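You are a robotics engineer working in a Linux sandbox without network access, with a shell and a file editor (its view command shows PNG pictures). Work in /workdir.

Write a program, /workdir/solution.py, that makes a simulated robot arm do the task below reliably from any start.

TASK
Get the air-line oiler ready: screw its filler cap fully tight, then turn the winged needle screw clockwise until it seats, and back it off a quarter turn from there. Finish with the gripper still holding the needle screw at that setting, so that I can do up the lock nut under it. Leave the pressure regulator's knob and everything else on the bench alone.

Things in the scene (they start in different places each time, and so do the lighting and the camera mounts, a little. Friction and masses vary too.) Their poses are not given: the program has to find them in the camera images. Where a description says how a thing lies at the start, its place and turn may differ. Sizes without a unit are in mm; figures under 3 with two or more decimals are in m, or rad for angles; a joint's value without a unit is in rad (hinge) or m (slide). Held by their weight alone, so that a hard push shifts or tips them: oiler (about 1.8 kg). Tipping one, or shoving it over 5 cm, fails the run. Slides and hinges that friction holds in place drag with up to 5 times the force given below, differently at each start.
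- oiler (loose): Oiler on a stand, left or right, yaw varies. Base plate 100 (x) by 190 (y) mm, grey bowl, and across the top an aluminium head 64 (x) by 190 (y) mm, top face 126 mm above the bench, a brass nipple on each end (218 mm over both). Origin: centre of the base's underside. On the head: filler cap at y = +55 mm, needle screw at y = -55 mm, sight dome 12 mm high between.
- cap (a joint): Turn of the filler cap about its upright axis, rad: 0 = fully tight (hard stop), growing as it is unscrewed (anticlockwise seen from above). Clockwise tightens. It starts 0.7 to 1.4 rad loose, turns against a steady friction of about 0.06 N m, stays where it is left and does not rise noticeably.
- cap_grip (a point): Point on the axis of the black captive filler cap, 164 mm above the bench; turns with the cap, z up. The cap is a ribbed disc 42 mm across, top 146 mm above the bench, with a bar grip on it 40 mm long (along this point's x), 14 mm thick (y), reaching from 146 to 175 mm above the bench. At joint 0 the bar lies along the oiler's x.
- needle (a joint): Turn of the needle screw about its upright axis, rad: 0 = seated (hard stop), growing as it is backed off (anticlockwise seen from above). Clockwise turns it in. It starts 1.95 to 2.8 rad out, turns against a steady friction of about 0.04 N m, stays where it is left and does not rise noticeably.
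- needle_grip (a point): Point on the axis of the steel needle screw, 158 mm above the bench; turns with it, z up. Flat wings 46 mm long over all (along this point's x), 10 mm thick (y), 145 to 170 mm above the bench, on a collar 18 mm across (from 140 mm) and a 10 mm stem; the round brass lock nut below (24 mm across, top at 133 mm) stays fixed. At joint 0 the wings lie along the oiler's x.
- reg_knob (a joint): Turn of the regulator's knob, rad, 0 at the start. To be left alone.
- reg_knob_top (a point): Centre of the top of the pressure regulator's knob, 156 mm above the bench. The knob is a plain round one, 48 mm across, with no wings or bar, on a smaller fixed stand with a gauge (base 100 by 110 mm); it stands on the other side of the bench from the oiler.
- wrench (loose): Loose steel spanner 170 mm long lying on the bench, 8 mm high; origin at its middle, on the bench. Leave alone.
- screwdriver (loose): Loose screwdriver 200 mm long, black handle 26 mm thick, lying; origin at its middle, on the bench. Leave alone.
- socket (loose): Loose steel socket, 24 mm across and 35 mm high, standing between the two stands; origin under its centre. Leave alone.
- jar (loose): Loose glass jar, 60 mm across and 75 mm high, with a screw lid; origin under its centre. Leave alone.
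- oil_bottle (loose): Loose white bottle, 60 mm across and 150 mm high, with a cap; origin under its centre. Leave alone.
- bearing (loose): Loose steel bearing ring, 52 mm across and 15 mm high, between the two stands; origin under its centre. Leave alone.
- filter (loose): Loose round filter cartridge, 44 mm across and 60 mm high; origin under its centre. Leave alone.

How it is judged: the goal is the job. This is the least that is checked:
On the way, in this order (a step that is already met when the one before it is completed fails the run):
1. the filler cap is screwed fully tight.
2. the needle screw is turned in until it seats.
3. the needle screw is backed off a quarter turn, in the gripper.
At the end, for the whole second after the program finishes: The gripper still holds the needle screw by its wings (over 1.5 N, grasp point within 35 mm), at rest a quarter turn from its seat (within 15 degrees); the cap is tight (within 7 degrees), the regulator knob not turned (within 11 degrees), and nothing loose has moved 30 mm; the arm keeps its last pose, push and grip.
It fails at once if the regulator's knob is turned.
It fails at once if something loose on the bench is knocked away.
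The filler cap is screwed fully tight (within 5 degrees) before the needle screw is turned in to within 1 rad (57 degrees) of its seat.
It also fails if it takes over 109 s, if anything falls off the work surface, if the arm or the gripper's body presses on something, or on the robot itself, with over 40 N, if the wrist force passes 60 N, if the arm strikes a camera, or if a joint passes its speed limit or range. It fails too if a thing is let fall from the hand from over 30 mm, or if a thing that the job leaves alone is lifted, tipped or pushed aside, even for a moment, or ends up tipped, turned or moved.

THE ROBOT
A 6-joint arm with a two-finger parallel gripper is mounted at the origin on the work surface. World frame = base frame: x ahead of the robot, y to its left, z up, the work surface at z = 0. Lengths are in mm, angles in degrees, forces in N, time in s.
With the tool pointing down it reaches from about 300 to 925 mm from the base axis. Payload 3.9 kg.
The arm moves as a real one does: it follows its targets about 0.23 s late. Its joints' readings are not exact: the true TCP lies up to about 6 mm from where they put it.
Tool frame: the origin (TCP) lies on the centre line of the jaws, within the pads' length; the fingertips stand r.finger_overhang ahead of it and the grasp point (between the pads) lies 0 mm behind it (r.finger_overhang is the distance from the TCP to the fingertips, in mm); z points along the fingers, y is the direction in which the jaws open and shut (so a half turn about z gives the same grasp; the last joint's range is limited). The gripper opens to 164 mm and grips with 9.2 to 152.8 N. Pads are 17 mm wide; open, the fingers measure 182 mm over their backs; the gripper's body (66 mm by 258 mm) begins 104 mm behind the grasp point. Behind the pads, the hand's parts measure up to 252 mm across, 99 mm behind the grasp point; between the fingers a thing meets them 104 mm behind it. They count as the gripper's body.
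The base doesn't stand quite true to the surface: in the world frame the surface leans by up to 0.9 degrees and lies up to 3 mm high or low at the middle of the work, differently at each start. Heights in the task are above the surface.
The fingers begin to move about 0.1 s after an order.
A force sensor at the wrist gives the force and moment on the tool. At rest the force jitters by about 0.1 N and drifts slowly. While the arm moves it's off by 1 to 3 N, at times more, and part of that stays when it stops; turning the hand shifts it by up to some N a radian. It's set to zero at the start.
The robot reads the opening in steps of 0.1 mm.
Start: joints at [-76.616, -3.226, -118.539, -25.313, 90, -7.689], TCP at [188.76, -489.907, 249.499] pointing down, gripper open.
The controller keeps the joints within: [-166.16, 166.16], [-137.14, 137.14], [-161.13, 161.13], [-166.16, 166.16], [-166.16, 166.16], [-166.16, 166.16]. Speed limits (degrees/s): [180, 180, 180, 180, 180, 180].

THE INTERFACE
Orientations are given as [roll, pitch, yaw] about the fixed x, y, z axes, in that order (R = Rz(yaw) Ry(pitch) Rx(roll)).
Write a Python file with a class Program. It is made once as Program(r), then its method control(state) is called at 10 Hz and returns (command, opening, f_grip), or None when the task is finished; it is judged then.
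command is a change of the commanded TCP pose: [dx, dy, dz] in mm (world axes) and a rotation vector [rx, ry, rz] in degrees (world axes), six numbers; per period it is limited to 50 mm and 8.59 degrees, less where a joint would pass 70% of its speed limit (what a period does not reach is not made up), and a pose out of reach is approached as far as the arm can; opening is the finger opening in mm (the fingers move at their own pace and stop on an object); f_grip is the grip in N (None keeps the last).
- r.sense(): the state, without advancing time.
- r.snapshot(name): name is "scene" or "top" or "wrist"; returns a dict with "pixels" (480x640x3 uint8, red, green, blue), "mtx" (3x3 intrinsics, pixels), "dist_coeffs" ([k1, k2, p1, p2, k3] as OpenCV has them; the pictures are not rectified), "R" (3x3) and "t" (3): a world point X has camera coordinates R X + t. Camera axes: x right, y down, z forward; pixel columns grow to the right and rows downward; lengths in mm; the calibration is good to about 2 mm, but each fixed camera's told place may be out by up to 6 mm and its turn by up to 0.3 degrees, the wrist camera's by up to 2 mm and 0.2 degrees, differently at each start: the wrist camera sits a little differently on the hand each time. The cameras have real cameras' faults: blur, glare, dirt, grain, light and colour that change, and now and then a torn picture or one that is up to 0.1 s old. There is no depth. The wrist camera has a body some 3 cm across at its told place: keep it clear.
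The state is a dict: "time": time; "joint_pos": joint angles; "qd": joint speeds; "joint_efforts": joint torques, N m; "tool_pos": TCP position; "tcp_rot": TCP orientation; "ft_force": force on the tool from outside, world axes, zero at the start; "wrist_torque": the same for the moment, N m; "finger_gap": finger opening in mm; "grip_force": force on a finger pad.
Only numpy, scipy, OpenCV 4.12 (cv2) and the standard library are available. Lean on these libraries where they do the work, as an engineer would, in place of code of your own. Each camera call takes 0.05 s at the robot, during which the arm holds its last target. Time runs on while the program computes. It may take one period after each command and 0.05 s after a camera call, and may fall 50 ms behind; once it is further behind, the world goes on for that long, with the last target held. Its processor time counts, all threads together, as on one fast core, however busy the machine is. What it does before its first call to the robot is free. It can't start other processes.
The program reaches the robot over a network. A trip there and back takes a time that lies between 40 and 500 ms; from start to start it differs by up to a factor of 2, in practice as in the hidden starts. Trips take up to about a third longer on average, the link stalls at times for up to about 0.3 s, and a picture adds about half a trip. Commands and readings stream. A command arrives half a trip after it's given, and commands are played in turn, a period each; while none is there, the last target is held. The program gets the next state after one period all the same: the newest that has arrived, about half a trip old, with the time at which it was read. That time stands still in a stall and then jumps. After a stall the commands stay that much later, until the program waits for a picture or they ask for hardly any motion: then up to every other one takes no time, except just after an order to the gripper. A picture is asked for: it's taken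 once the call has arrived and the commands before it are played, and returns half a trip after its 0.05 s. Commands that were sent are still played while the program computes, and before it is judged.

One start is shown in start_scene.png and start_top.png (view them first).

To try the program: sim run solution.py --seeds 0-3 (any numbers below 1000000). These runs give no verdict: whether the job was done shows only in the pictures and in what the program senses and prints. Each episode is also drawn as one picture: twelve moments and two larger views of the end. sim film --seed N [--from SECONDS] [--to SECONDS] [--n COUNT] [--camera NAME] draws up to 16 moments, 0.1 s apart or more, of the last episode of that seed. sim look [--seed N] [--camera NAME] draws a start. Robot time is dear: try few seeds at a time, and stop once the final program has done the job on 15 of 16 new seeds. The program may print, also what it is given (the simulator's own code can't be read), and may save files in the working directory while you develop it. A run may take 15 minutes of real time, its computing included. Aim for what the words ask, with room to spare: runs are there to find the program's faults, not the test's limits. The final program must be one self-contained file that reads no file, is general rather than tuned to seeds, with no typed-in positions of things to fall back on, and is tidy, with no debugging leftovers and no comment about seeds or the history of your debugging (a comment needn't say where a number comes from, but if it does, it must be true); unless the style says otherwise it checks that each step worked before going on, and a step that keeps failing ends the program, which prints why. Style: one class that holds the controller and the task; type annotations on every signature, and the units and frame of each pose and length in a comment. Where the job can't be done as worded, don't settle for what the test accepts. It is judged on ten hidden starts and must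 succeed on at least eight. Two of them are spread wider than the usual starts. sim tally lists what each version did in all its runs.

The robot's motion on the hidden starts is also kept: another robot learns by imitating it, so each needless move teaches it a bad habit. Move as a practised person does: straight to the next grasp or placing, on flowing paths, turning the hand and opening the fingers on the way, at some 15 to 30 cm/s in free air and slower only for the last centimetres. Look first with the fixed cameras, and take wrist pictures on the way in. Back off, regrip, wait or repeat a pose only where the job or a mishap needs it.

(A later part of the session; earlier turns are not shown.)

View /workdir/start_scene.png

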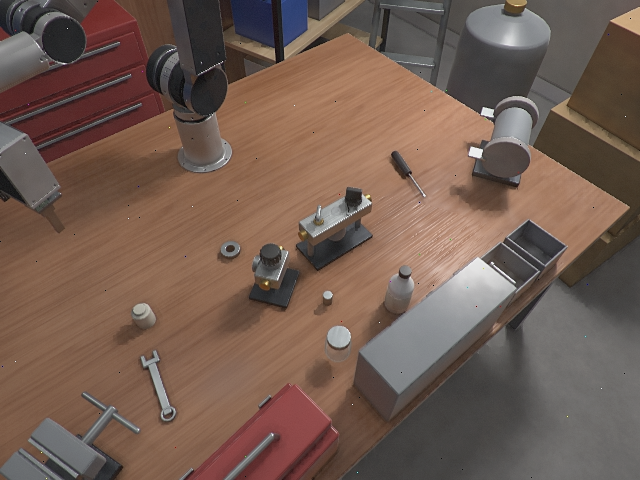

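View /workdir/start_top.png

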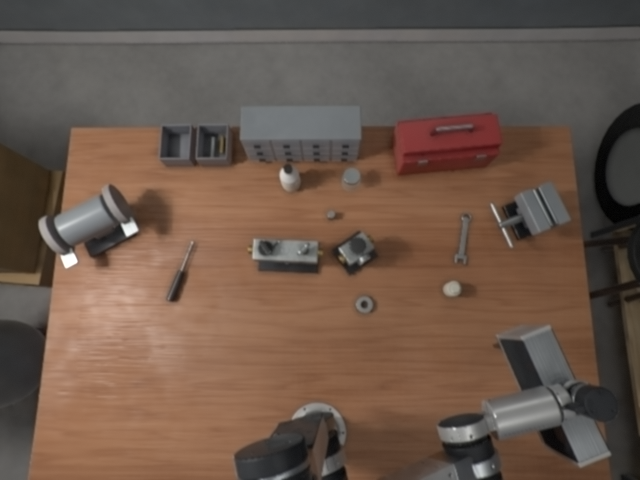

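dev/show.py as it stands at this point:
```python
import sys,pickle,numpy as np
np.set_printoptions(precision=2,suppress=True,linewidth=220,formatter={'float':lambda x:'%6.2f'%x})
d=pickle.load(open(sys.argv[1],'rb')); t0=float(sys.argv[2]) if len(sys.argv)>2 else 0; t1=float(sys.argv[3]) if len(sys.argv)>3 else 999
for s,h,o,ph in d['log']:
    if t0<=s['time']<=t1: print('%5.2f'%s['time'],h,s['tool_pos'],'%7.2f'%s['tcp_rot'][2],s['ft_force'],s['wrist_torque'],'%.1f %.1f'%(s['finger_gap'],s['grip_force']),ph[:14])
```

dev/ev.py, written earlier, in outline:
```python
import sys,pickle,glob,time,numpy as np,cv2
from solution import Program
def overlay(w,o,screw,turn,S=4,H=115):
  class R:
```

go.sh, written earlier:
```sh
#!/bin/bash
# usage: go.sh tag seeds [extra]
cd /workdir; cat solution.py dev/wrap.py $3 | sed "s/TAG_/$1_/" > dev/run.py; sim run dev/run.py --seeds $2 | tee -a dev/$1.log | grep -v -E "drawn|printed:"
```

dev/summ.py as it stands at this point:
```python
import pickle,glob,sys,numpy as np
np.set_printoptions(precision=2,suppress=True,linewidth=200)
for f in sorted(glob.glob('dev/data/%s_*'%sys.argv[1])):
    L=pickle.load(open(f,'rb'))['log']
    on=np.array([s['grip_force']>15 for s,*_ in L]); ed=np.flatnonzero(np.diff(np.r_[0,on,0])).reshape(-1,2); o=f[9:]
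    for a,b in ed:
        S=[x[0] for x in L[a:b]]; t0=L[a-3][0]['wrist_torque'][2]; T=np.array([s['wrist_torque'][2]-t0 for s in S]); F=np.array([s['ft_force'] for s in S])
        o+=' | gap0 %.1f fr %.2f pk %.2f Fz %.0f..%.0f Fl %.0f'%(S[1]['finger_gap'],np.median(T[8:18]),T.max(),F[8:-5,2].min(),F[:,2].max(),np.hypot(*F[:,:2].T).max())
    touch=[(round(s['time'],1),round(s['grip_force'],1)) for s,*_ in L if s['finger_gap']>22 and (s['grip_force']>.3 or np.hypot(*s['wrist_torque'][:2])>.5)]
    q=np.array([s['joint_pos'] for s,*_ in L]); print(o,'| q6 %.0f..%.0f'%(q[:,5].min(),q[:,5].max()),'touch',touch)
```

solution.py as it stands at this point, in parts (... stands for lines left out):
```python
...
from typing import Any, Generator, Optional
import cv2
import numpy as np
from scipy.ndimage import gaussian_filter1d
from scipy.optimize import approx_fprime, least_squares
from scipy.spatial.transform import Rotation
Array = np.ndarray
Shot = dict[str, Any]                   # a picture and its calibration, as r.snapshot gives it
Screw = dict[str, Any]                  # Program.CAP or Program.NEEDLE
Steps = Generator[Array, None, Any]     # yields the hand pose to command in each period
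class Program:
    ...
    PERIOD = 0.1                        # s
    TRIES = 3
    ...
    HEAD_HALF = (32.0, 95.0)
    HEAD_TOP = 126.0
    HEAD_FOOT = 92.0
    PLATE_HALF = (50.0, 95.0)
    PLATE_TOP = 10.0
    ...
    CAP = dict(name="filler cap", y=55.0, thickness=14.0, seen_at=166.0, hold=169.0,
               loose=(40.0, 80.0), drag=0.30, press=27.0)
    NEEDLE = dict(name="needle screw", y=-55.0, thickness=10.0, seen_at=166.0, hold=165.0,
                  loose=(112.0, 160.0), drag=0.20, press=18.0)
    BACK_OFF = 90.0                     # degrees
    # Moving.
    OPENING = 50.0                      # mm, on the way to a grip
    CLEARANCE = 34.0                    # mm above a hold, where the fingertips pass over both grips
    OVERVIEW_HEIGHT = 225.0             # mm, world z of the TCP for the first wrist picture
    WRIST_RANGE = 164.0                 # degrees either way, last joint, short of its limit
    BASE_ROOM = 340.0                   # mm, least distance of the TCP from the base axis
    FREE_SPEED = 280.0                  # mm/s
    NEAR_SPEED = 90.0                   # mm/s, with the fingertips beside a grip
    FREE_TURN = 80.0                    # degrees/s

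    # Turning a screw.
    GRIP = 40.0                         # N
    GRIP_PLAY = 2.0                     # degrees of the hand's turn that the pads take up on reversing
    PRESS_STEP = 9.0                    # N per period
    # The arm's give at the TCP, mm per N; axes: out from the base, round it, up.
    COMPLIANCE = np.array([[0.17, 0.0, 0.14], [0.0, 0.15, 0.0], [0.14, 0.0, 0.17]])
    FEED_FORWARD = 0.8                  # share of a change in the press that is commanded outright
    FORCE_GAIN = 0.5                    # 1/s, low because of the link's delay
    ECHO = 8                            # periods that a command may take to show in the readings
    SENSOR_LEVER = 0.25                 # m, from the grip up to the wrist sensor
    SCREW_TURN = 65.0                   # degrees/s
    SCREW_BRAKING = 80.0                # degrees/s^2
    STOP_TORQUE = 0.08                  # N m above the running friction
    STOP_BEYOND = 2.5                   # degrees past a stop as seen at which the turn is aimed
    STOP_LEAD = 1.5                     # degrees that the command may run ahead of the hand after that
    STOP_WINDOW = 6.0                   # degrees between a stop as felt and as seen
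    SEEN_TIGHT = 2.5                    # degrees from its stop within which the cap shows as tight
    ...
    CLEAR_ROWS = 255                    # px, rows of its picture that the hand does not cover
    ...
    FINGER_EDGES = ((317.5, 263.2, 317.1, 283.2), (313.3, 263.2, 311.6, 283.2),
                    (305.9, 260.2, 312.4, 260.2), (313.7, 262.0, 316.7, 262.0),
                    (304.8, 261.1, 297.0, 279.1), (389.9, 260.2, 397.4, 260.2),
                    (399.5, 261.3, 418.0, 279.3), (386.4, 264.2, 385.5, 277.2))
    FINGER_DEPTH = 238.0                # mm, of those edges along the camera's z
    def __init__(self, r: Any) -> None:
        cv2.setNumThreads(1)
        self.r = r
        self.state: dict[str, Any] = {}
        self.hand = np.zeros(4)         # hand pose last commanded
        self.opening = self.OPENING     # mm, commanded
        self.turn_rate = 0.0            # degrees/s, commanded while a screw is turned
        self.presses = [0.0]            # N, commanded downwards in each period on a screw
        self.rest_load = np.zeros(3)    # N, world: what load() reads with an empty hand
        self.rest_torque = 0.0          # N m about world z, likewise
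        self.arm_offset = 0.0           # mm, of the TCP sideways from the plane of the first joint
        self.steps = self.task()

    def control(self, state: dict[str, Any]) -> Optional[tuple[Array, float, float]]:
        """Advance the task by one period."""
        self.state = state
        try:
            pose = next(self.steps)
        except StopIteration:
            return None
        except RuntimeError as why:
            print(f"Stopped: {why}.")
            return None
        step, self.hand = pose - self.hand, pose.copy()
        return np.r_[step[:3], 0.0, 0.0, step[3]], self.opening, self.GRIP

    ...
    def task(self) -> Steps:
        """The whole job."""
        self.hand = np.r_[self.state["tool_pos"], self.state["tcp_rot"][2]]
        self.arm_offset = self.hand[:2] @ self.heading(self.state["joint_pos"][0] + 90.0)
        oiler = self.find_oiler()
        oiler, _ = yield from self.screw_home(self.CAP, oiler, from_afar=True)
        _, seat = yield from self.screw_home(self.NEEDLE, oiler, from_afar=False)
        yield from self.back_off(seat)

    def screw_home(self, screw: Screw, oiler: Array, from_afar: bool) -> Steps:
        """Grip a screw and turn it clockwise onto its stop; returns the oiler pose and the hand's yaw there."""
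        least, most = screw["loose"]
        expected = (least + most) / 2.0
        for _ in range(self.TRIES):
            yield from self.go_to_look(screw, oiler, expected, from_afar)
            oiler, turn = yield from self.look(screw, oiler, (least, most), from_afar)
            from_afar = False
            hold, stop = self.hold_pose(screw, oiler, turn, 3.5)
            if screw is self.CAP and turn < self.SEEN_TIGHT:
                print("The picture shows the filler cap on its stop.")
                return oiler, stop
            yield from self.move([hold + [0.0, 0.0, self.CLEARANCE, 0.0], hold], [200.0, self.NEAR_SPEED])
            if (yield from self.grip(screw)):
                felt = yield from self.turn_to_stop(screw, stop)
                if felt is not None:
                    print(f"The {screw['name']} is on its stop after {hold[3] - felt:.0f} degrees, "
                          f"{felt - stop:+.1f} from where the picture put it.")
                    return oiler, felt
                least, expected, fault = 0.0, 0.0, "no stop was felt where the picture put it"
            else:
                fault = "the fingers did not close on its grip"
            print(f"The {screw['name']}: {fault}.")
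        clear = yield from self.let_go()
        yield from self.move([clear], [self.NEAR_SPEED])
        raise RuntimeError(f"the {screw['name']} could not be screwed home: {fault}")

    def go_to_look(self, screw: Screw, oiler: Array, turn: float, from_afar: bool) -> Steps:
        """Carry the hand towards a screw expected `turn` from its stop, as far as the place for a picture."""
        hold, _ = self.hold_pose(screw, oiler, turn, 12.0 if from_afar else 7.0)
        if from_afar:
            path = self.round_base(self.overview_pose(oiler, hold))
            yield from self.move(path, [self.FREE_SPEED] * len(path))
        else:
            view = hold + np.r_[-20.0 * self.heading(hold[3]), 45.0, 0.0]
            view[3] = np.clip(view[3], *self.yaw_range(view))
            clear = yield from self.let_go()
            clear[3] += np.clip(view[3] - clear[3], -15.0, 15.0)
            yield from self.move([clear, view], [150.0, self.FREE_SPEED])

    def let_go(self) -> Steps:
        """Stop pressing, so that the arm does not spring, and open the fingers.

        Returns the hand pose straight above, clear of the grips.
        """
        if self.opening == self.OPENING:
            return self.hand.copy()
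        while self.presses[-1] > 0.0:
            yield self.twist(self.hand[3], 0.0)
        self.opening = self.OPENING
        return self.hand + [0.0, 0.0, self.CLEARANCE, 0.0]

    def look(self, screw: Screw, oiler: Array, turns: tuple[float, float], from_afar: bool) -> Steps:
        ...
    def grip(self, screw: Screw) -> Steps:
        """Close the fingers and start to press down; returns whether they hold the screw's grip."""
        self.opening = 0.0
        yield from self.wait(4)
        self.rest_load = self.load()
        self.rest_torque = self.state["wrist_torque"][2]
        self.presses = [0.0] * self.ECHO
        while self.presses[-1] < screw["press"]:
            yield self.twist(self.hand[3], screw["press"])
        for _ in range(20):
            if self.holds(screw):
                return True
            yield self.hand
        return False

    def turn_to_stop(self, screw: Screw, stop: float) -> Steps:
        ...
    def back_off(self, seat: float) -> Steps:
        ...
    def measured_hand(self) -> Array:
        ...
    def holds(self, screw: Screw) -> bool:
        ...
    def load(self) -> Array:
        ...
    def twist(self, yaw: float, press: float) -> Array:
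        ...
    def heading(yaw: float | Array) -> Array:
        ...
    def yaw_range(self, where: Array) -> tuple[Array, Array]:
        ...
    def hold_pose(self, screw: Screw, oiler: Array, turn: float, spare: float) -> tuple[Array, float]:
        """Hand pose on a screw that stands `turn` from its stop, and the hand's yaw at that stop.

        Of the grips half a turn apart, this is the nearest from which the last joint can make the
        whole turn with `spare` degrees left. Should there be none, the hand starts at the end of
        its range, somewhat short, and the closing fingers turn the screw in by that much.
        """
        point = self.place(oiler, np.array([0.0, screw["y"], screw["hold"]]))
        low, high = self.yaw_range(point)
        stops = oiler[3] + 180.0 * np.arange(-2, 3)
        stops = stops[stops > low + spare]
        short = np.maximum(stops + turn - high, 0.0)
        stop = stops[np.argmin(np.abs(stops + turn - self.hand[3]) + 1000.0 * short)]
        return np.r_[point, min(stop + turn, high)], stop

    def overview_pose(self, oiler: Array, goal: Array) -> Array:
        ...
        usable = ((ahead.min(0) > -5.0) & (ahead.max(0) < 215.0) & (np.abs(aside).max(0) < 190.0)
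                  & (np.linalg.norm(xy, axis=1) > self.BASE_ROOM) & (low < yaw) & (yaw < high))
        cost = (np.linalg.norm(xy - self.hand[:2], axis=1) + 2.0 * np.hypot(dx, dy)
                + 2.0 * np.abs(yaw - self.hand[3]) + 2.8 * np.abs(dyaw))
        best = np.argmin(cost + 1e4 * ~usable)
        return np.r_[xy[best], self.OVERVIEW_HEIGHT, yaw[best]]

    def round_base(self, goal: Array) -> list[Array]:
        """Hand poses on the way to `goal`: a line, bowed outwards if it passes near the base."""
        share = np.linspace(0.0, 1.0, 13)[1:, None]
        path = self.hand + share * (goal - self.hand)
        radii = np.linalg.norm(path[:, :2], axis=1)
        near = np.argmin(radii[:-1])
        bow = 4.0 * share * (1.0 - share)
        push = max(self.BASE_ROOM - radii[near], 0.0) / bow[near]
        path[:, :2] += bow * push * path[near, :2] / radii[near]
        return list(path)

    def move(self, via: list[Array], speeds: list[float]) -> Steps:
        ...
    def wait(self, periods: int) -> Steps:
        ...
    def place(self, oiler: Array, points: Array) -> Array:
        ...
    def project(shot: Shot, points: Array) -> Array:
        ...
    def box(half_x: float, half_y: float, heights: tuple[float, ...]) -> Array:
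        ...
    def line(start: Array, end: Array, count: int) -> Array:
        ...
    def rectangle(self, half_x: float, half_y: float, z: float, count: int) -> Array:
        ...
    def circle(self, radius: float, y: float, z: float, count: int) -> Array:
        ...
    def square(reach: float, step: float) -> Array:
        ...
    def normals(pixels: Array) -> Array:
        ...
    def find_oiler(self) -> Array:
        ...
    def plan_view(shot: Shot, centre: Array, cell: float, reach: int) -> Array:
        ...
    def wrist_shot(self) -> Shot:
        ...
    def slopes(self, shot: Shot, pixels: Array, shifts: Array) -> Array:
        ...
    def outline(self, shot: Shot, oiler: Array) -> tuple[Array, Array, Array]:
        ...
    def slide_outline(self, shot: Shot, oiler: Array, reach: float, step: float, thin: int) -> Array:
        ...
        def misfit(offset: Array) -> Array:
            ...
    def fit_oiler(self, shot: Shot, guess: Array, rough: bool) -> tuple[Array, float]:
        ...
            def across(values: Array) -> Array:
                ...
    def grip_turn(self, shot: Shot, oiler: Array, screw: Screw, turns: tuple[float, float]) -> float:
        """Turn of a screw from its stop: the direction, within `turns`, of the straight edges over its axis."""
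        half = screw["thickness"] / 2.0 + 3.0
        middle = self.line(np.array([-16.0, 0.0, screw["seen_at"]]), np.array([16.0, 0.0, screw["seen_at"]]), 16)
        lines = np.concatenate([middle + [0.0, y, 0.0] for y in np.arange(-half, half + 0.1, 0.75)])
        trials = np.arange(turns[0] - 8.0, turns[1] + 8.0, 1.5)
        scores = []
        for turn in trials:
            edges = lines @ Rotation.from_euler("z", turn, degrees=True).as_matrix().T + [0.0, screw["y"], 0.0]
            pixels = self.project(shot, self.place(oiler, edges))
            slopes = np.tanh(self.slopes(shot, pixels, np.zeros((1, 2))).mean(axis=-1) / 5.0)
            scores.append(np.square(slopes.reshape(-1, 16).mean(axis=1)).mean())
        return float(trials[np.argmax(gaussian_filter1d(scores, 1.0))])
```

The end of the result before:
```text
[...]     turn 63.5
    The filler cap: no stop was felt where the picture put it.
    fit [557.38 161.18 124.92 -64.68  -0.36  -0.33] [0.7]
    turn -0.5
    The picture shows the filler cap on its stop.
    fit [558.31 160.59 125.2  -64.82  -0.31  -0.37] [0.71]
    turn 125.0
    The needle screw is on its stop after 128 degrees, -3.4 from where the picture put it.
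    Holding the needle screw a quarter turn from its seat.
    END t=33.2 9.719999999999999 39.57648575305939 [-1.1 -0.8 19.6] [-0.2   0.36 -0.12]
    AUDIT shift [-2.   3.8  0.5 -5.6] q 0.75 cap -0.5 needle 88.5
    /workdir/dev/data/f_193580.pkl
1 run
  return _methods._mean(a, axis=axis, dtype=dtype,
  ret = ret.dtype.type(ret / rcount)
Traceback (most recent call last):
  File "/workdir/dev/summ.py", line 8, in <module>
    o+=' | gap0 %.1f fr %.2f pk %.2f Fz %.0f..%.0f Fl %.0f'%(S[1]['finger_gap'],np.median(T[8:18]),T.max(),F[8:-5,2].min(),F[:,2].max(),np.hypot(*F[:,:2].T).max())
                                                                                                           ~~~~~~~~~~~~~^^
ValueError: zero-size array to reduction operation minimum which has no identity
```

```bash
cd /workdir; python3 dev/show.py dev/data/f_189646.pkl 14.5 31 | cut -c1-140 | awk '$0~/ 50.0 0.0/{if(n++%4)next}{print}'
cat > dev/a15.py <<'E'
import sys; sys.path.insert(0,'dev')
from ev import *
class R:
    def snapshot(s,n): return cur
P.r=R(); out=[]
d=pickle.load(open('dev/data/f_189646.pkl','rb')); W=[s for s in d['shots'] if s['name']=='wrist']
for j in (1,3,5):
    cur=W[j]; w=P.wrist_shot(); o,q=P.fit_oiler(w,*d['fits'][j][0]); print(o,q,w['t']-cur['t'])
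    out.append(overlay(w,o,P.NEEDLE,P.grip_turn(w,o,P.NEEDLE,(0,160)),3,110))
cv2.imwrite('dev/v.png',np.hstack(out))
E
python3 dev/a15.py
```

View /workdir/dev/v.png

```text
14.57 [454.46 199.95 169.01 125.62] [455.10 198.97 181.79]  125.51 [ -0.37  -2.07  -0.12] [ -0.02   0.02   0.02] 50.0 0.0 task/screw_hom
14.97 [453.53 199.54 167.78 125.62] [454.50 199.77 169.80]  125.62 [ -0.25  -1.81  -0.16] [ -0.02   0.03   0.02] 45.0 0.0 task/screw_hom
15.06 [452.61 199.13 166.56 125.62] [454.48 199.79 169.41]  125.62 [ -0.24  -1.81   0.06] [ -0.02   0.02   0.02] 33.8 0.0 task/screw_hom
15.14 [452.61 199.13 166.56 125.62] [454.47 199.78 169.19]  125.62 [ -0.47  -1.88   0.05] [ -0.03   0.03   0.02] 21.7 0.0 task/screw_hom
15.27 [452.61 199.13 166.57 124.02] [454.44 199.75 169.10]  125.66 [ -2.85  -3.49   3.33] [ -0.40   0.72   0.21] 12.7 32.4 task/screw_hom
15.38 [452.63 199.14 166.60 120.82] [454.48 199.77 169.11]  125.66 [ -3.80  -3.77   7.21] [ -0.46   1.00   0.20] 12.7 32.4 task/screw_hom
15.47 [452.66 199.17 166.68 116.02] [454.46 199.90 168.99]  125.66 [ -8.85  -3.54  17.27] [ -0.40   2.39   0.21] 12.2 33.3 task/screw_hom
15.55 [452.71 199.21 166.80 109.62] [454.57 199.94 168.91]  125.66 [ -8.73  -4.34  20.81] [ -0.58   2.36   0.21] 12.1 33.4 task/screw_hom
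15.67 [452.79 199.24 166.92 103.12] [454.67 199.86 168.89]  125.46 [ -6.32  -5.32  21.62] [ -0.92   1.83   0.22] 11.8 34.1 task/screw_hom
15.77 [452.82 199.25 166.99  96.62] [454.68 199.86 168.83]  124.26 [ -7.48  -5.27  23.71] [ -0.93   2.10   0.20] 11.8 34.2 task/screw_hom
15.87 [452.78 199.24 166.97  90.12] [454.69 199.84 168.83]  121.79 [ -7.91  -4.71  24.03] [ -0.89   2.20   0.22] 11.8 34.2 task/screw_hom
15.97 [452.75 199.23 166.96  83.62] [454.71 199.87 168.86]  117.87 [ -7.98  -4.50  23.87] [ -0.84   2.17   0.22] 11.9 34.2 task/screw_hom
16.07 [452.72 199.22 166.96  77.12] [454.70 199.85 168.86]  112.21 [ -7.43  -4.84  24.43] [ -0.73   2.12   0.21] 11.9 34.3 task/screw_hom
16.18 [452.69 199.22 166.95  70.62] [454.68 199.85 168.83]  106.27 [ -7.90  -4.39  24.12] [ -0.64   2.07   0.22] 11.9 34.3 task/screw_hom
16.27 [452.66 199.22 166.94  64.12] [454.70 199.84 168.86]  100.01 [ -7.27  -4.45  23.57] [ -0.52   1.99   0.21] 11.9 34.3 task/screw_hom
16.36 [452.63 199.22 166.94  57.62] [454.70 199.85 168.83]   94.68 [ -7.01  -4.52  23.43] [ -0.45   1.91   0.22] 11.9 34.3 task/screw_hom
16.40 [452.61 199.22 166.94  51.12] [454.72 199.90 168.87]   92.00 [ -8.12  -4.20  23.87] [ -0.41   1.85   0.23] 11.9 34.3 task/screw_hom
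16.53 [452.59 199.22 166.93  44.62] [454.72 199.88 168.89]   83.37 [ -6.70  -2.55  22.53] [ -0.32   1.62   0.22] 11.9 34.3 task/screw_hom
16.63 [452.56 199.22 166.92  38.12] [454.70 199.88 168.87]   76.88 [ -5.84  -2.42  21.26] [ -0.25   1.47   0.23] 11.9 34.3 task/screw_hom
16.77 [452.54 199.22 166.92  31.62] [454.75 199.88 168.92]   67.68 [ -5.69  -2.45  20.80] [ -0.20   1.20   0.22] 11.9 34.3 task/screw_hom
16.87 [452.52 199.22 166.91  25.12] [454.71 199.87 168.89]   61.72 [ -4.18  -2.89  20.43] [ -0.21   1.04   0.23] 11.9 34.4 task/screw_hom
16.94 [452.50 199.22 166.90  18.62] [454.74 199.87 168.92]   56.84 [ -4.11  -3.14  19.16] [ -0.21   0.93   0.23] 11.9 34.4 task/screw_hom
17.07 [452.49 199.22 166.89  12.12] [454.71 199.87 168.90]   48.17 [ -2.97  -3.07  19.87] [ -0.21   0.71   0.22] 11.9 34.4 task/screw_hom
17.17 [452.48 199.21 166.89   5.93] [454.74 199.86 168.90]   42.21 [ -3.37  -2.44  19.22] [ -0.33   0.61   0.23] 11.8 34.4 task/screw_hom
17.27 [452.47 199.20 166.88   0.60] [454.74 199.88 168.93]   35.72 [ -2.92  -3.30  18.76] [ -0.43   0.49   0.24] 11.8 34.4 task/screw_hom
17.38 [452.45 199.18 166.86  -3.86] [454.73 199.85 168.90]   28.67 [ -2.69  -3.48  17.21] [ -0.52   0.39   0.23] 11.8 34.4 task/screw_hom
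17.47 [452.44 199.17 166.84  -7.43] [454.71 199.85 168.89]   22.71 [ -2.07  -3.35  17.18] [ -0.54   0.34   0.23] 11.8 34.4 task/screw_hom
17.54 [452.42 199.15 166.81 -10.08] [454.75 199.81 168.91]   17.87 [ -2.20  -2.22  16.49] [ -0.53   0.31   0.22] 11.8 34.4 task/screw_hom
17.64 [452.40 199.13 166.79 -11.74] [454.76 199.79 168.93]   11.60 [ -1.50  -2.21  16.76] [ -0.56   0.29   0.22] 11.8 34.4 task/screw_hom
17.77 [452.38 199.11 166.77 -11.82] [454.74 199.79 168.90]    4.49 [ -2.58  -2.65  16.91] [ -0.56   0.30   0.22] 11.8 34.4 task/screw_hom
17.86 [452.37 199.09 166.75 -11.82] [454.76 199.78 168.91]   -0.00 [ -1.88  -2.24  17.00] [ -0.59   0.31   0.22] 11.8 34.4 task/screw_hom
17.98 [452.36 199.07 166.73 -11.82] [454.73 199.75 168.88]   -4.74 [ -2.55  -2.44  17.82] [ -0.62   0.35   0.20] 11.8 34.4 task/screw_hom
18.06 [452.35 199.05 166.72 -11.82] [454.71 199.76 168.91]   -7.38 [ -1.82  -2.50  17.86] [ -0.58   0.24   0.20] 11.8 34.4 task/screw_hom
18.17 [452.34 199.03 166.71 -11.82] [454.70 199.74 168.90]   -9.73 [ -1.55  -2.64  17.28] [ -0.58   0.20   0.19] 11.8 34.3 task/screw_hom
18.27 [452.33 199.01 166.69 -12.38] [454.72 199.74 168.92]  -10.88 [ -1.71  -2.79  17.66] [ -0.59   0.21   0.21] 11.8 34.3 task/screw_hom
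18.36 [452.33 199.00 166.68 -12.79] [454.74 199.73 168.91]  -11.29 [ -1.53  -2.92  17.96] [ -0.59   0.19   0.21] 11.8 34.3 task/screw_hom
18.38 [452.32 198.98 166.67 -12.84] [454.74 199.74 168.91]  -11.34 [ -1.49  -2.78  17.97] [ -0.60   0.20   0.19] 11.8 34.3 task/screw_hom
18.54 [452.32 198.96 166.67 -13.11] [454.70 199.75 168.88]  -11.61 [ -1.40  -2.87  18.05] [ -0.59   0.17   0.20] 11.8 34.3 task/screw_hom
18.68 [452.31 198.94 166.66 -13.28] [454.71 199.78 168.92]  -11.78 [ -1.27  -2.75  17.94] [ -0.58   0.15   0.19] 11.8 34.3 task/screw_hom
18.77 [452.31 198.93 166.65 -13.56] [454.72 199.72 168.90]  -12.06 [ -1.45  -2.80  17.95] [ -0.59   0.13   0.21] 11.8 34.3 task/screw_hom
18.85 [452.30 198.91 166.64 -13.82] [454.69 199.74 168.86]  -12.32 [ -1.37  -2.60  17.85] [ -0.59   0.12   0.20] 11.8 34.3 task/screw_hom
18.95 [452.30 198.89 166.63 -14.06] [454.72 199.73 168.90]  -12.56 [ -0.98  -2.71  17.78] [ -0.60   0.11   0.20] 11.8 34.3 task/screw_hom
19.07 [452.30 198.87 166.62 -14.33] [454.73 199.74 168.93]  -12.83 [ -1.07  -3.00  17.79] [ -0.58   0.09   0.21] 11.8 34.3 task/screw_hom
19.17 [452.30 198.86 166.62 -14.53] [454.72 199.74 168.92]  -13.03 [ -0.90  -2.73  18.01] [ -0.58   0.07   0.20] 11.8 34.3 task/screw_hom
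19.27 [452.29 198.84 166.61 -14.77] [454.71 199.75 168.92]  -13.27 [ -1.06  -2.57  17.84] [ -0.57   0.06   0.20] 11.8 34.3 task/screw_hom
19.38 [452.29 198.82 166.60 -15.04] [454.71 199.74 168.93]  -13.54 [ -1.18  -2.72  17.60] [ -0.58   0.09   0.21] 11.8 34.3 task/screw_hom
19.48 [452.29 198.81 166.59 -15.29] [454.73 199.73 168.94]  -13.79 [ -1.01  -2.64  17.74] [ -0.57   0.05   0.20] 11.8 34.3 task/screw_hom
19.57 [452.29 198.79 166.59 -15.51] [454.72 199.72 168.93]  -14.01 [ -0.66  -2.57  18.00] [ -0.59   0.03   0.20] 11.8 34.3 task/screw_hom
19.64 [452.29 198.77 166.58 -15.68] [454.72 199.74 168.92]  -14.18 [ -0.70  -2.16  18.09] [ -0.57   0.04   0.20] 11.8 34.3 task/screw_hom
19.77 [452.29 198.76 166.58 -16.00] [454.69 199.71 168.90]  -14.50 [ -0.77  -2.39  18.21] [ -0.57   0.03   0.20] 11.8 34.3 task/screw_hom
19.88 [452.29 198.74 166.58 -16.25] [454.71 199.74 168.91]  -14.75 [ -0.96  -2.42  17.98] [ -0.53   0.02   0.19] 11.8 34.3 task/screw_hom
19.93 [452.29 198.73 166.57 -16.37] [454.72 199.75 168.94]  -14.87 [ -0.70  -2.35  18.27] [ -0.54   0.02   0.20] 11.8 34.3 task/screw_hom
20.07 [452.29 198.71 166.57 -16.71] [454.69 199.75 168.90]  -15.21 [ -0.57  -2.08  18.16] [ -0.53   0.00   0.21] 11.8 34.3 task/screw_hom
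20.14 [453.22 199.10 167.79 -16.71] [454.68 199.73 168.89]  -15.36 [ -0.65  -2.31  18.24] [ -0.53   0.00   0.19] 11.8 34.3 task/screw_hom
20.26 [454.14 199.50 169.02 -16.71] [454.70 199.73 168.92]  -15.66 [ -0.55  -2.19  18.21] [ -0.54  -0.01   0.20] 11.8 34.3 task/screw_hom
20.36 [454.14 199.50 169.34 -16.64] [454.66 199.73 168.87]  -15.89 [ -0.77  -2.33  18.07] [ -0.53  -0.02   0.20] 11.8 34.3 task/screw_hom
20.45 [454.14 199.50 171.08 -16.26] [454.67 199.71 168.87]  -16.08 [ -0.56  -2.28  18.10] [ -0.56  -0.02   0.21] 11.8 34.3 task/screw_hom
20.57 [453.76 199.57 176.24 -15.19] [454.70 199.72 168.91]  -16.34 [ -0.32  -2.39  17.65] [ -0.53  -0.03   0.20] 11.8 34.3 task/screw_hom
20.68 [452.06 199.89 185.66 -13.35] [454.53 199.71 168.93]  -16.46 [ -0.69  -1.09  14.43] [ -0.21   0.09   0.21] 11.4 35.0 task/screw_hom
20.75 [447.84 200.69 197.04 -11.39] [454.00 199.55 168.56]  -16.53 [ -1.13  -0.02  -0.70] [  0.04   0.02   0.00] 13.9 0.0 task/screw_hom
20.85 [441.99 201.80 206.45 -10.07] [452.86 199.26 167.73]  -16.55 [ -1.02  -0.16  -0.26] [  0.02   0.04   0.01] 26.4 0.0 task/screw_hom
20.93 [437.39 202.68 211.71  -9.49] [453.05 199.37 168.90]  -16.37 [ -1.26  -0.26  -0.97] [  0.04   0.04   0.00] 38.5 0.0 task/screw_hom
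21.07 [435.31 203.07 213.59  -9.33] [453.02 199.43 174.83]  -15.28 [ -0.17  -0.37  -0.80] [  0.04   0.02   0.00] 49.3 0.0 task/screw_hom
21.18 [434.76 203.18 213.98  -9.32] [451.88 199.47 182.58]  -13.93 [ -0.43  -0.63  -0.31] [  0.02  -0.01  -0.00] 49.9 0.0 task/screw_hom
21.27 [434.72 203.18 214.01  -9.32] [449.30 200.00 191.18]  -12.52 [ -0.01  -0.00   0.18] [  0.01  -0.01   0.00] 50.0 0.0 task/screw_hom
21.67 [435.06 203.05 213.83  -9.36] [436.07 202.74 212.39]   -9.50 [ -1.09   0.26  -0.39] [  0.03   0.07  -0.00] 50.0 0.0 task/screw_hom
23.09 [454.34 201.08 197.21 -12.15] [434.69 203.10 214.00]   -9.31 [ -1.00   0.02  -0.19] [  0.03   0.05   0.02] 50.0 0.0 task/screw_hom
23.49 [458.29 200.68 171.54 -12.71] [446.32 202.26 205.72]  -10.94 [ -1.10   0.84   0.47] [  0.04   0.03   0.01] 50.0 0.0 task/screw_hom
23.89 [458.29 200.68 170.11 -12.71] [457.86 200.80 178.57]  -12.61 [ -0.90  -0.13  -0.54] [  0.03   0.02   0.00] 50.0 0.0 task/screw_hom
24.31 [457.37 200.28 168.88 -12.71] [458.36 200.70 170.52]  -12.71 [ -0.67  -0.35  -0.12] [  0.01   0.01   0.01] 41.9 0.0 task/screw_hom
24.43 [456.45 199.87 167.66 -12.71] [458.35 200.69 170.30]  -12.72 [ -0.68  -0.38   0.14] [  0.02   0.03  -0.00] 25.3 0.0 task/screw_hom
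24.50 [456.45 199.87 167.66 -12.71] [458.35 200.69 170.23]  -12.71 [ -1.26  -0.08   0.44] [ -0.11   0.14   0.01] 14.3 0.8 task/screw_hom
24.62 [456.45 199.86 167.67 -14.22] [458.45 200.37 170.19]  -12.72 [ -1.79  -2.39   2.42] [ -0.63   0.28   0.17] 10.1 38.2 task/screw_hom
24.69 [456.46 199.85 167.68 -14.22] [458.45 200.36 170.20]  -12.72 [ -1.80  -2.54   2.43] [ -0.62   0.28   0.16] 10.1 38.2 task/screw_hom
24.82 [456.47 199.84 167.69 -14.23] [458.47 200.36 170.17]  -12.73 [ -2.02  -2.63   3.95] [ -0.66   0.36   0.17] 10.1 38.2 task/screw_hom
24.91 [456.51 199.84 167.75 -14.23] [458.51 200.37 170.14]  -12.73 [ -4.06  -3.37  10.33] [ -0.90   0.88   0.16] 10.1 38.2 task/screw_hom
25.02 [456.57 199.86 167.86 -14.33] [458.62 200.36 170.01]  -12.83 [ -8.16  -4.46  21.01] [ -1.16   2.10   0.19] 10.1 38.3 task/screw_hom
25.12 [456.59 199.86 167.92 -14.90] [458.67 200.38 169.97]  -13.40 [-10.81  -5.32  26.47] [ -1.42   2.80   0.21] 10.1 38.4 task/screw_hom
25.19 [456.55 199.84 167.92 -15.19] [458.68 200.36 169.94]  -13.69 [-11.49  -5.52  27.90] [ -1.48   3.02   0.21] 10.2 38.5 task/screw_hom
25.32 [457.44 200.22 169.14 -15.19] [458.66 200.34 169.92]  -14.00 [-11.49  -5.07  28.20] [ -1.39   2.96   0.27] 10.2 38.7 task/screw_hom
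25.38 [458.33 200.61 170.36 -15.19] [458.70 200.33 169.96]  -14.06 [-11.29  -5.06  28.05] [ -1.38   2.94   0.29] 10.2 38.7 task/screw_hom
25.51 [458.33 200.61 170.68 -15.12] [458.67 200.34 169.93]  -14.21 [-11.09  -5.14  27.50] [ -1.36   2.92   0.31] 10.2 38.8 task/screw_hom
25.60 [458.33 200.61 172.42 -14.74] [458.64 200.32 169.90]  -14.45 [-10.93  -5.26  26.79] [ -1.36   2.89   0.34] 10.3 39.0 task/screw_hom
25.72 [457.95 200.66 177.58 -13.65] [458.68 200.38 169.97]  -14.79 [ -7.71  -3.56  24.69] [ -0.99   1.92   0.39] 10.3 39.2 task/screw_hom
25.78 [456.21 200.90 186.97 -11.79] [458.64 200.37 169.94]  -14.92 [ -7.29  -3.67  24.11] [ -1.00   1.86   0.41] 10.3 39.3 task/screw_hom
25.78 [451.91 201.50 198.29  -9.81] [458.64 200.37 169.94]  -14.92 [ -7.29  -3.67  24.11] [ -1.00   1.86   0.41] 10.3 39.3 task/screw_hom
26.02 [445.93 202.33 207.62  -8.47] [457.17 200.40 169.08]  -15.14 [ -1.27  -0.23   0.11] [  0.03   0.05   0.00] 22.9 0.0 task/screw_hom
26.12 [441.22 202.99 212.83  -7.89] [457.43 200.47 169.86]  -15.02 [ -0.69  -0.42   0.39] [  0.03   0.03   0.01] 37.4 0.0 task/screw_hom
26.20 [439.08 203.28 214.69  -7.73] [457.70 200.52 171.21]  -14.80 [ -1.20  -0.53  -0.89] [  0.02   0.03   0.01] 47.4 0.0 task/screw_hom
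26.28 [438.51 203.36 215.08  -7.71] [457.64 200.55 173.87]  -14.28 [ -1.20   0.32  -0.93] [  0.03   0.03  -0.00] 49.6 0.0 task/screw_hom
26.40 [438.47 203.37 215.11  -7.71] [456.71 200.61 181.24]  -12.90 [ -0.07  -1.24  -0.64] [  0.02  -0.01   0.00] 49.9 0.0 task/screw_hom
26.52 [438.47 203.37 215.11  -7.71] [453.40 201.27 192.59]  -10.95 [ -0.58   0.69  -0.72] [  0.02  -0.02   0.01] 50.0 0.0 task/screw_hom
27.88 [440.49 203.25 213.71  -8.62] [438.49 203.36 215.11]   -7.71 [ -0.83  -0.06  -0.25] [  0.03   0.02   0.00] 50.0 0.0 task/screw_hom
28.24 [455.58 202.53 187.49 -15.39] [438.64 203.41 215.10]   -7.86 [ -1.35  -0.21  -0.35] [  0.01   0.06   0.00] 50.0 0.0 task/screw_hom
28.67 [455.98 202.51 171.11 -15.57] [452.38 203.21 199.34]  -13.53 [ -0.22  -0.10   0.24] [  0.04  -0.01   0.00] 50.0 0.0 task/screw_hom
29.07 [455.98 202.51 170.95 -15.57] [455.91 202.59 180.92]  -15.45 [ -0.54  -0.17   0.14] [  0.03   0.03   0.01] 50.0 0.0 task/screw_hom
29.28 [455.06 202.10 169.73 -15.57] [455.91 202.51 173.30]  -15.55 [ -1.29  -0.32  -0.56] [  0.02   0.03   0.00] 49.4 0.0 task/screw_hom
29.38 [454.14 201.69 168.51 -15.57] [455.97 202.52 172.01]  -15.56 [ -0.96  -0.23  -0.18] [  0.03   0.03   0.01] 38.5 0.0 task/screw_hom
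29.48 [454.14 201.69 168.51 -15.57] [456.01 202.56 171.52]  -15.56 [ -0.80  -0.05  -0.28] [  0.02   0.03   0.01] 25.3 0.0 task/screw_hom
29.56 [454.14 201.69 168.51 -15.57] [456.05 202.20 171.23]  -15.57 [ -6.78  -9.18   4.81] [ -2.73   1.58   0.08] 13.1 5.9 task/screw_hom
29.68 [455.07 202.11 169.75 -15.57] [456.17 202.27 171.24]  -15.57 [ -2.99  -0.51   3.33] [ -0.06   0.62   0.22] 10.2 38.2 task/screw_hom
29.77 [456.02 202.54 171.03 -15.57] [456.23 202.26 171.18]  -15.58 [ -5.37  -1.09  10.59] [ -0.32   1.28   0.21] 10.2 38.2 task/screw_hom
29.83 [456.02 202.54 171.23 -15.57] [456.27 202.28 171.11]  -15.57 [ -7.49  -1.92  16.53] [ -0.55   1.91   0.22] 10.2 38.2 task/screw_hom
29.94 [456.02 202.54 172.27 -15.57] [456.35 202.31 171.00]  -15.57 [-11.25  -3.26  25.36] [ -0.96   2.96   0.21] 10.2 38.3 task/screw_hom
30.05 [456.02 202.54 175.38 -15.57] [456.47 202.33 171.01]  -15.57 [-10.06  -3.28  25.74] [ -0.93   2.63   0.22] 10.2 38.3 task/screw_hom
30.15 [456.02 202.54 181.23 -15.57] [456.48 202.32 171.00]  -15.58 [-10.25  -3.49  25.91] [ -0.94   2.66   0.22] 10.2 38.3 task/screw_hom
30.15 [456.02 202.54 188.80 -15.57] [456.48 202.32 171.00]  -15.58 [-10.25  -3.49  25.91] [ -0.94   2.66   0.22] 10.2 38.3 task/screw_hom
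30.36 [456.02 202.54 196.10 -15.57] [455.30 202.00 170.14]  -15.58 [ -0.91  -0.27  -0.99] [  0.01   0.06   0.01] 18.4 0.0 task/screw_hom
30.48 [456.02 202.54 201.37 -15.57] [455.32 202.07 170.37]  -15.58 [ -0.61   0.03  -0.12] [  0.03   0.02   0.00] 36.0 0.0 task/screw_hom
30.53 [456.02 202.54 204.03 -15.57] [455.40 202.16 170.70]  -15.58 [ -0.67  -0.24  -0.25] [  0.03   0.01   0.01] 43.4 0.0 task/screw_hom
30.63 [456.02 202.54 204.88 -15.57] [455.59 202.25 172.52]  -15.58 [ -1.28  -0.31  -0.87] [  0.02   0.03   0.02] 49.2 0.0 task/screw_hom
30.72 [456.02 202.54 205.03 -15.57] [455.75 202.33 175.50]  -15.58 [ -1.60   0.21  -0.75] [  0.05   0.04   0.00] 49.9 0.0 task/screw_hom
[463.36 254.52 130.43  -9.32   0.44  -0.01] 0.6270512938499451 [-0.86  1.41  0.  ]
[465.74 255.48 131.54  -7.71   0.44  -0.09] 0.4563177227973938 [-0.86  2.6   0.  ]
[464.66 257.17 132.45  -9.07   0.52  -0.01] 0.4623893201351166 [-0.78  2.25  0.  ]
```

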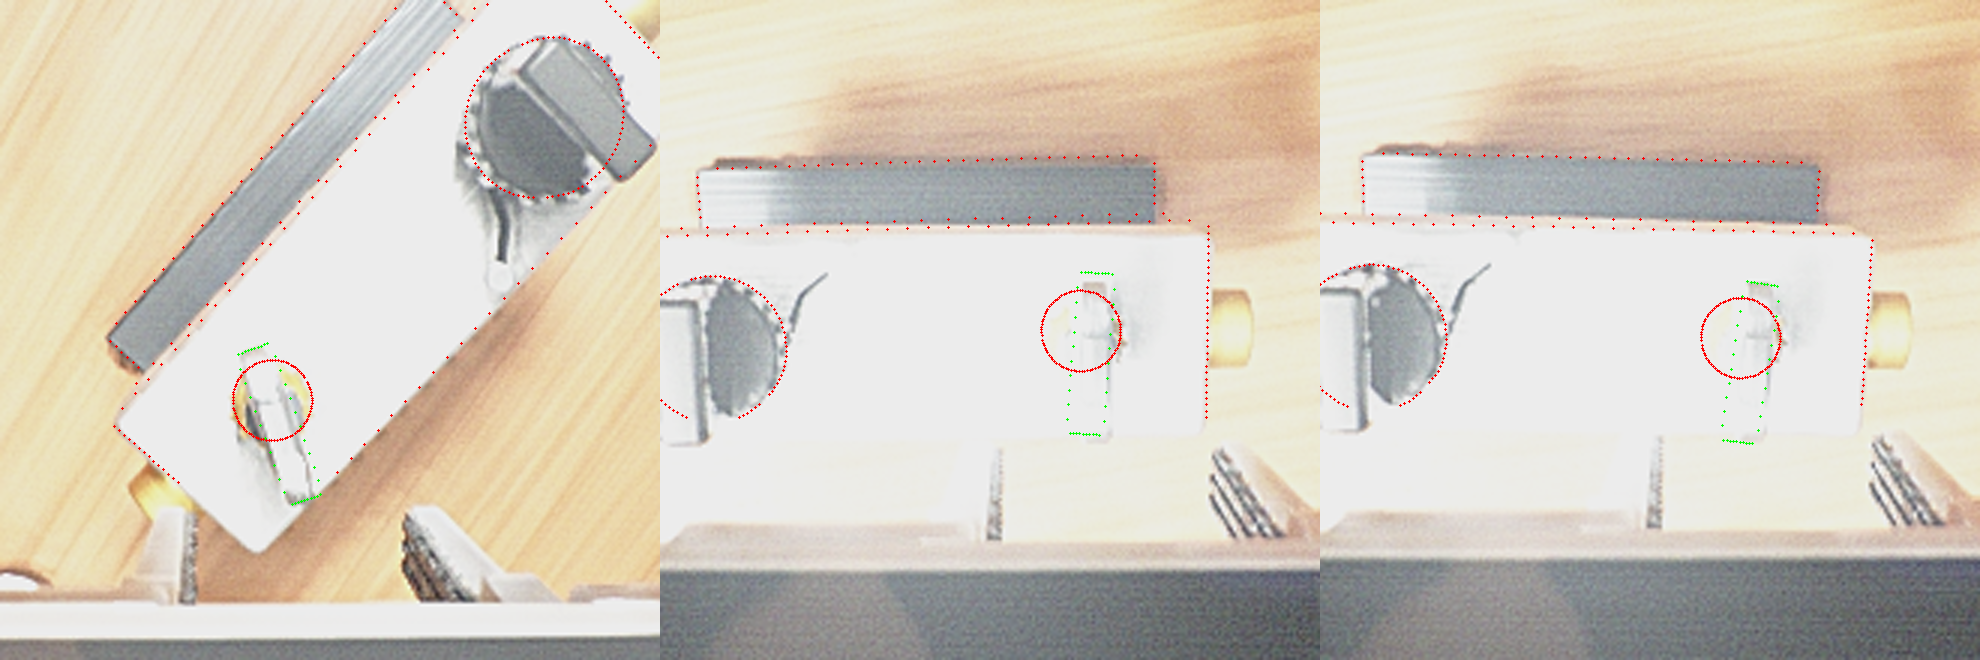

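```bash
cd /workdir; python3 - <<'E'
s=open('solution.py').read()
def rep(a,b):
    global s
    assert s.count(a)==1,a
    s=s.replace(a,b)
rep("    GRIP_PLAY =","    HARD_GRIP = 90.0                    # N, to square up a grip that sits askew between the pads\n    GRIP_PLAY =")
rep("        self.turn_rate = 0.0            #","        self.force = self.GRIP          # N, commanded\n        self.turn_rate = 0.0            #")
rep("self.opening, self.GRIP\n","self.opening, self.force\n")
rep("""        self.opening = 0.0
        yield from self.wait(4)""","""        self.opening, self.force = 0.0, self.GRIP
        yield from self.wait(4)""")
rep("""            if self.holds(screw):
                return True""","""            if self.holds(screw):
                if self.state["finger_gap"] > screw["thickness"] + 0.3:
                    self.force = self.HARD_GRIP
                return True""")
rep("self.CAP, oiler, from_afar=True)","self.CAP, oiler, rough=True)")
rep("self.NEEDLE, oiler, from_afar=False)","self.NEEDLE, oiler, rough=False)")
rep('''oiler: Array, from_afar: bool) -> Steps:
        """Grip a screw and turn it clockwise onto its stop; returns the oiler pose and the hand's yaw there."""''','''oiler: Array, rough: bool) -> Steps:
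        """Grip a screw and turn it clockwise onto its stop; returns the oiler pose and the hand's yaw there.

        `rough` says that `oiler` is in doubt, so that the whole of it must be seen first.
        """''')
rep("            from_afar = False\n","            rough = True\n")
a=s.index("    def go_to_look("); b=s.index("    def let_go(")
s=s[:a]+'''    def go_to_look(self, screw: Screw, oiler: Array, turn: float, rough: bool) -> Steps:
        """Carry the hand towards a screw expected `turn` from its stop, as far as the place for a picture."""
        hold, _ = self.hold_pose(screw, oiler, turn, 12.0 if rough else 7.0)
        if rough:
            view = self.overview_pose(oiler, hold)
        else:
            view = hold + np.r_[-20.0 * self.heading(hold[3]), 45.0, 0.0]
            view[3] = np.clip(view[3], *self.yaw_range(view))
        clear = yield from self.let_go()
        early = self.FREE_TURN * (clear[2] - self.hand[2]) / self.LIFT_SPEED    # degrees turned while lifting
        clear[3] += np.clip(view[3] - clear[3], -early, early)
        path = self.round_base(clear, view)
        yield from self.move([clear, *path], [self.LIFT_SPEED] + [self.FREE_SPEED] * len(path))

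'''+s[b:]
s=s.replace("from_afar","rough")
rep("    NEAR_SPEED = 90.0                   # mm/s, with the fingertips beside a grip\n","    LIFT_SPEED = 170.0                  # mm/s, away from a grip or towards the place above it\n    NEAR_SPEED = 90.0                   # mm/s, down round a grip\n")
rep("[200.0, self.NEAR_SPEED]","[self.LIFT_SPEED, self.NEAR_SPEED]")
rep("            yield from self.move([hold + [0.0, 0.0, self.CLEARANCE, 0.0], hold], [self.LIFT","            above = hold + [0.0, 0.0, self.CLEARANCE, 0.0]\n            yield from self.move([above, hold], [self.LIFT")
rep("yield from self.move([clear], [self.NEAR_SPEED])","yield from self.move([clear], [self.LIFT_SPEED])")
rep('''    def round_base(self, goal: Array) -> list[Array]:
        """Hand poses on the way to `goal`''','''    def round_base(self, start: Array, goal: Array) -> list[Array]:
        """Hand poses on the way from `start` to `goal`''')
rep("path = self.hand + share * (goal - self.hand)","path = start + share * (goal - start)")
rep("+ 1000.0 * short","+ 8.0 * short")
rep("return float(trials[np.argmax(gaussian_filter1d(scores, 1.0))])","return max(float(trials[np.argmax(gaussian_filter1d(scores, 1.0))]), 0.0)")
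rep("Returns the hand pose straight above, clear of the grips.","Returns the nearest hand pose that is clear of the grips.")
open('solution.py','w').write(s)
E
sed -i 's/F\[8:-5,2\].min()/F[8:-5,2].min(initial=99)/' dev/summ.py
python3 dev/plan.py; dev/go.sh g 0 dev/f1.py; dev/go.sh g 12 dev/f2.py; python3 dev/summ.py g
```

```text
rmin q6 step dyaw short swing ahead dist
[[329.   52.7  28.    7.5   0.    2.6 -21.3  14.9]
 [338.7  73.3  28.    8.    0.   10.9 -14.8  23.6]
 [420.5 108.6  28.    8.    0.   48.9  -5.4  37.5]
 [514.  157.4  28.    8.    0.   75.7   4.   63.9]
 [523.8 164.   28.    8.    2.8  82.2   7.3 145.7]
 [524.7 164.   28.    8.   14.2  82.6  10.2 158.7]]
0.016 0.002
[]
seed 0: ran (26.93 s, 0.49 s of it while the program computed)
  peaks (forces smoothed over 0.04 s; joint_speed as a share of its limit): {'wrist_N': 32.24, 'joint_speed': 0.49}
    fit [463.94 253.95 128.98  -7.99   0.37   0.  ] [0.62]
    turn 77.0
    The filler cap is on its stop after 78 degrees, -1.2 from where the picture put it.
    fit [463.31 254.53 130.36  -9.24   0.42  -0.01] [0.63]
    turn 153.5
    The needle screw is on its stop after 140 degrees, -4.8 from where the picture put it.
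    Holding the needle screw a quarter turn from its seat.
    END t=23.1 9.48 88.36831339236019 [-1.7 -3.5 18.4] [-0.47  0.39 -0.19]
    AUDIT shift [-0.4  1.4  2.8 -1.6] q 0.73 cap 0.0 needle 87.0
    /workdir/dev/data/g_189646.pkl
1 run
seed 12: ran (40.61 s, 0.92 s of it while the program computed)
  peaks (forces smoothed over 0.04 s; joint_speed as a share of its limit): {'wrist_N': 30.75, 'joint_speed': 0.49}
    fit [ 550.94 -109.13  132.46  -21.47   -0.25   -0.77] [0.74]
    turn 74.0
    The filler cap: no stop was felt where the picture put it.
    fit [ 550.39 -109.16  131.75  -21.52   -0.26   -0.98] [0.73]
    turn 13.0
    The filler cap is on its stop after 15 degrees, -1.6 from where the picture put it.
    fit [ 549.15 -109.11  132.16  -22.81   -0.24   -0.94] [0.73]
    turn 110.0
    The needle screw: no stop was felt where the picture put it.
    fit [ 549.37 -108.76  134.02  -22.94   -0.17   -1.01] [0.78]
    turn 13.0
    The needle screw is on its stop after 15 degrees, -1.7 from where the picture put it.
    Holding the needle screw a quarter turn from its seat.
    END t=36.6 9.600000000000001 40.054230093955994 [-1.3 -0.5 19.4] [-0.33  0.4  -0.15]
    AUDIT shift [-2.   0.3  1.5 -1.1] q 0.78 cap 0.0 needle 88.5
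    /workdir/dev/data/g_191489.pkl
1 run
g_189646.pkl | gap0 13.8 fr 0.14 pk 0.45 Fz 22..31 Fl 12 | gap0 12.7 fr 0.20 pk 0.44 Fz 14..27 Fl 11 | q6 -110..36 touch []
g_191489.pkl | gap0 13.7 fr 0.19 pk 0.21 Fz 18..30 Fl 7 | gap0 13.7 fr 0.42 pk 0.44 Fz 21..30 Fl 9 | gap0 9.7 fr 0.13 pk 0.15 Fz 18..26 Fl 10 | gap0 9.6 fr 0.33 pk 0.41 Fz 19..26 Fl 10 | q6 -140..11 touch []
```

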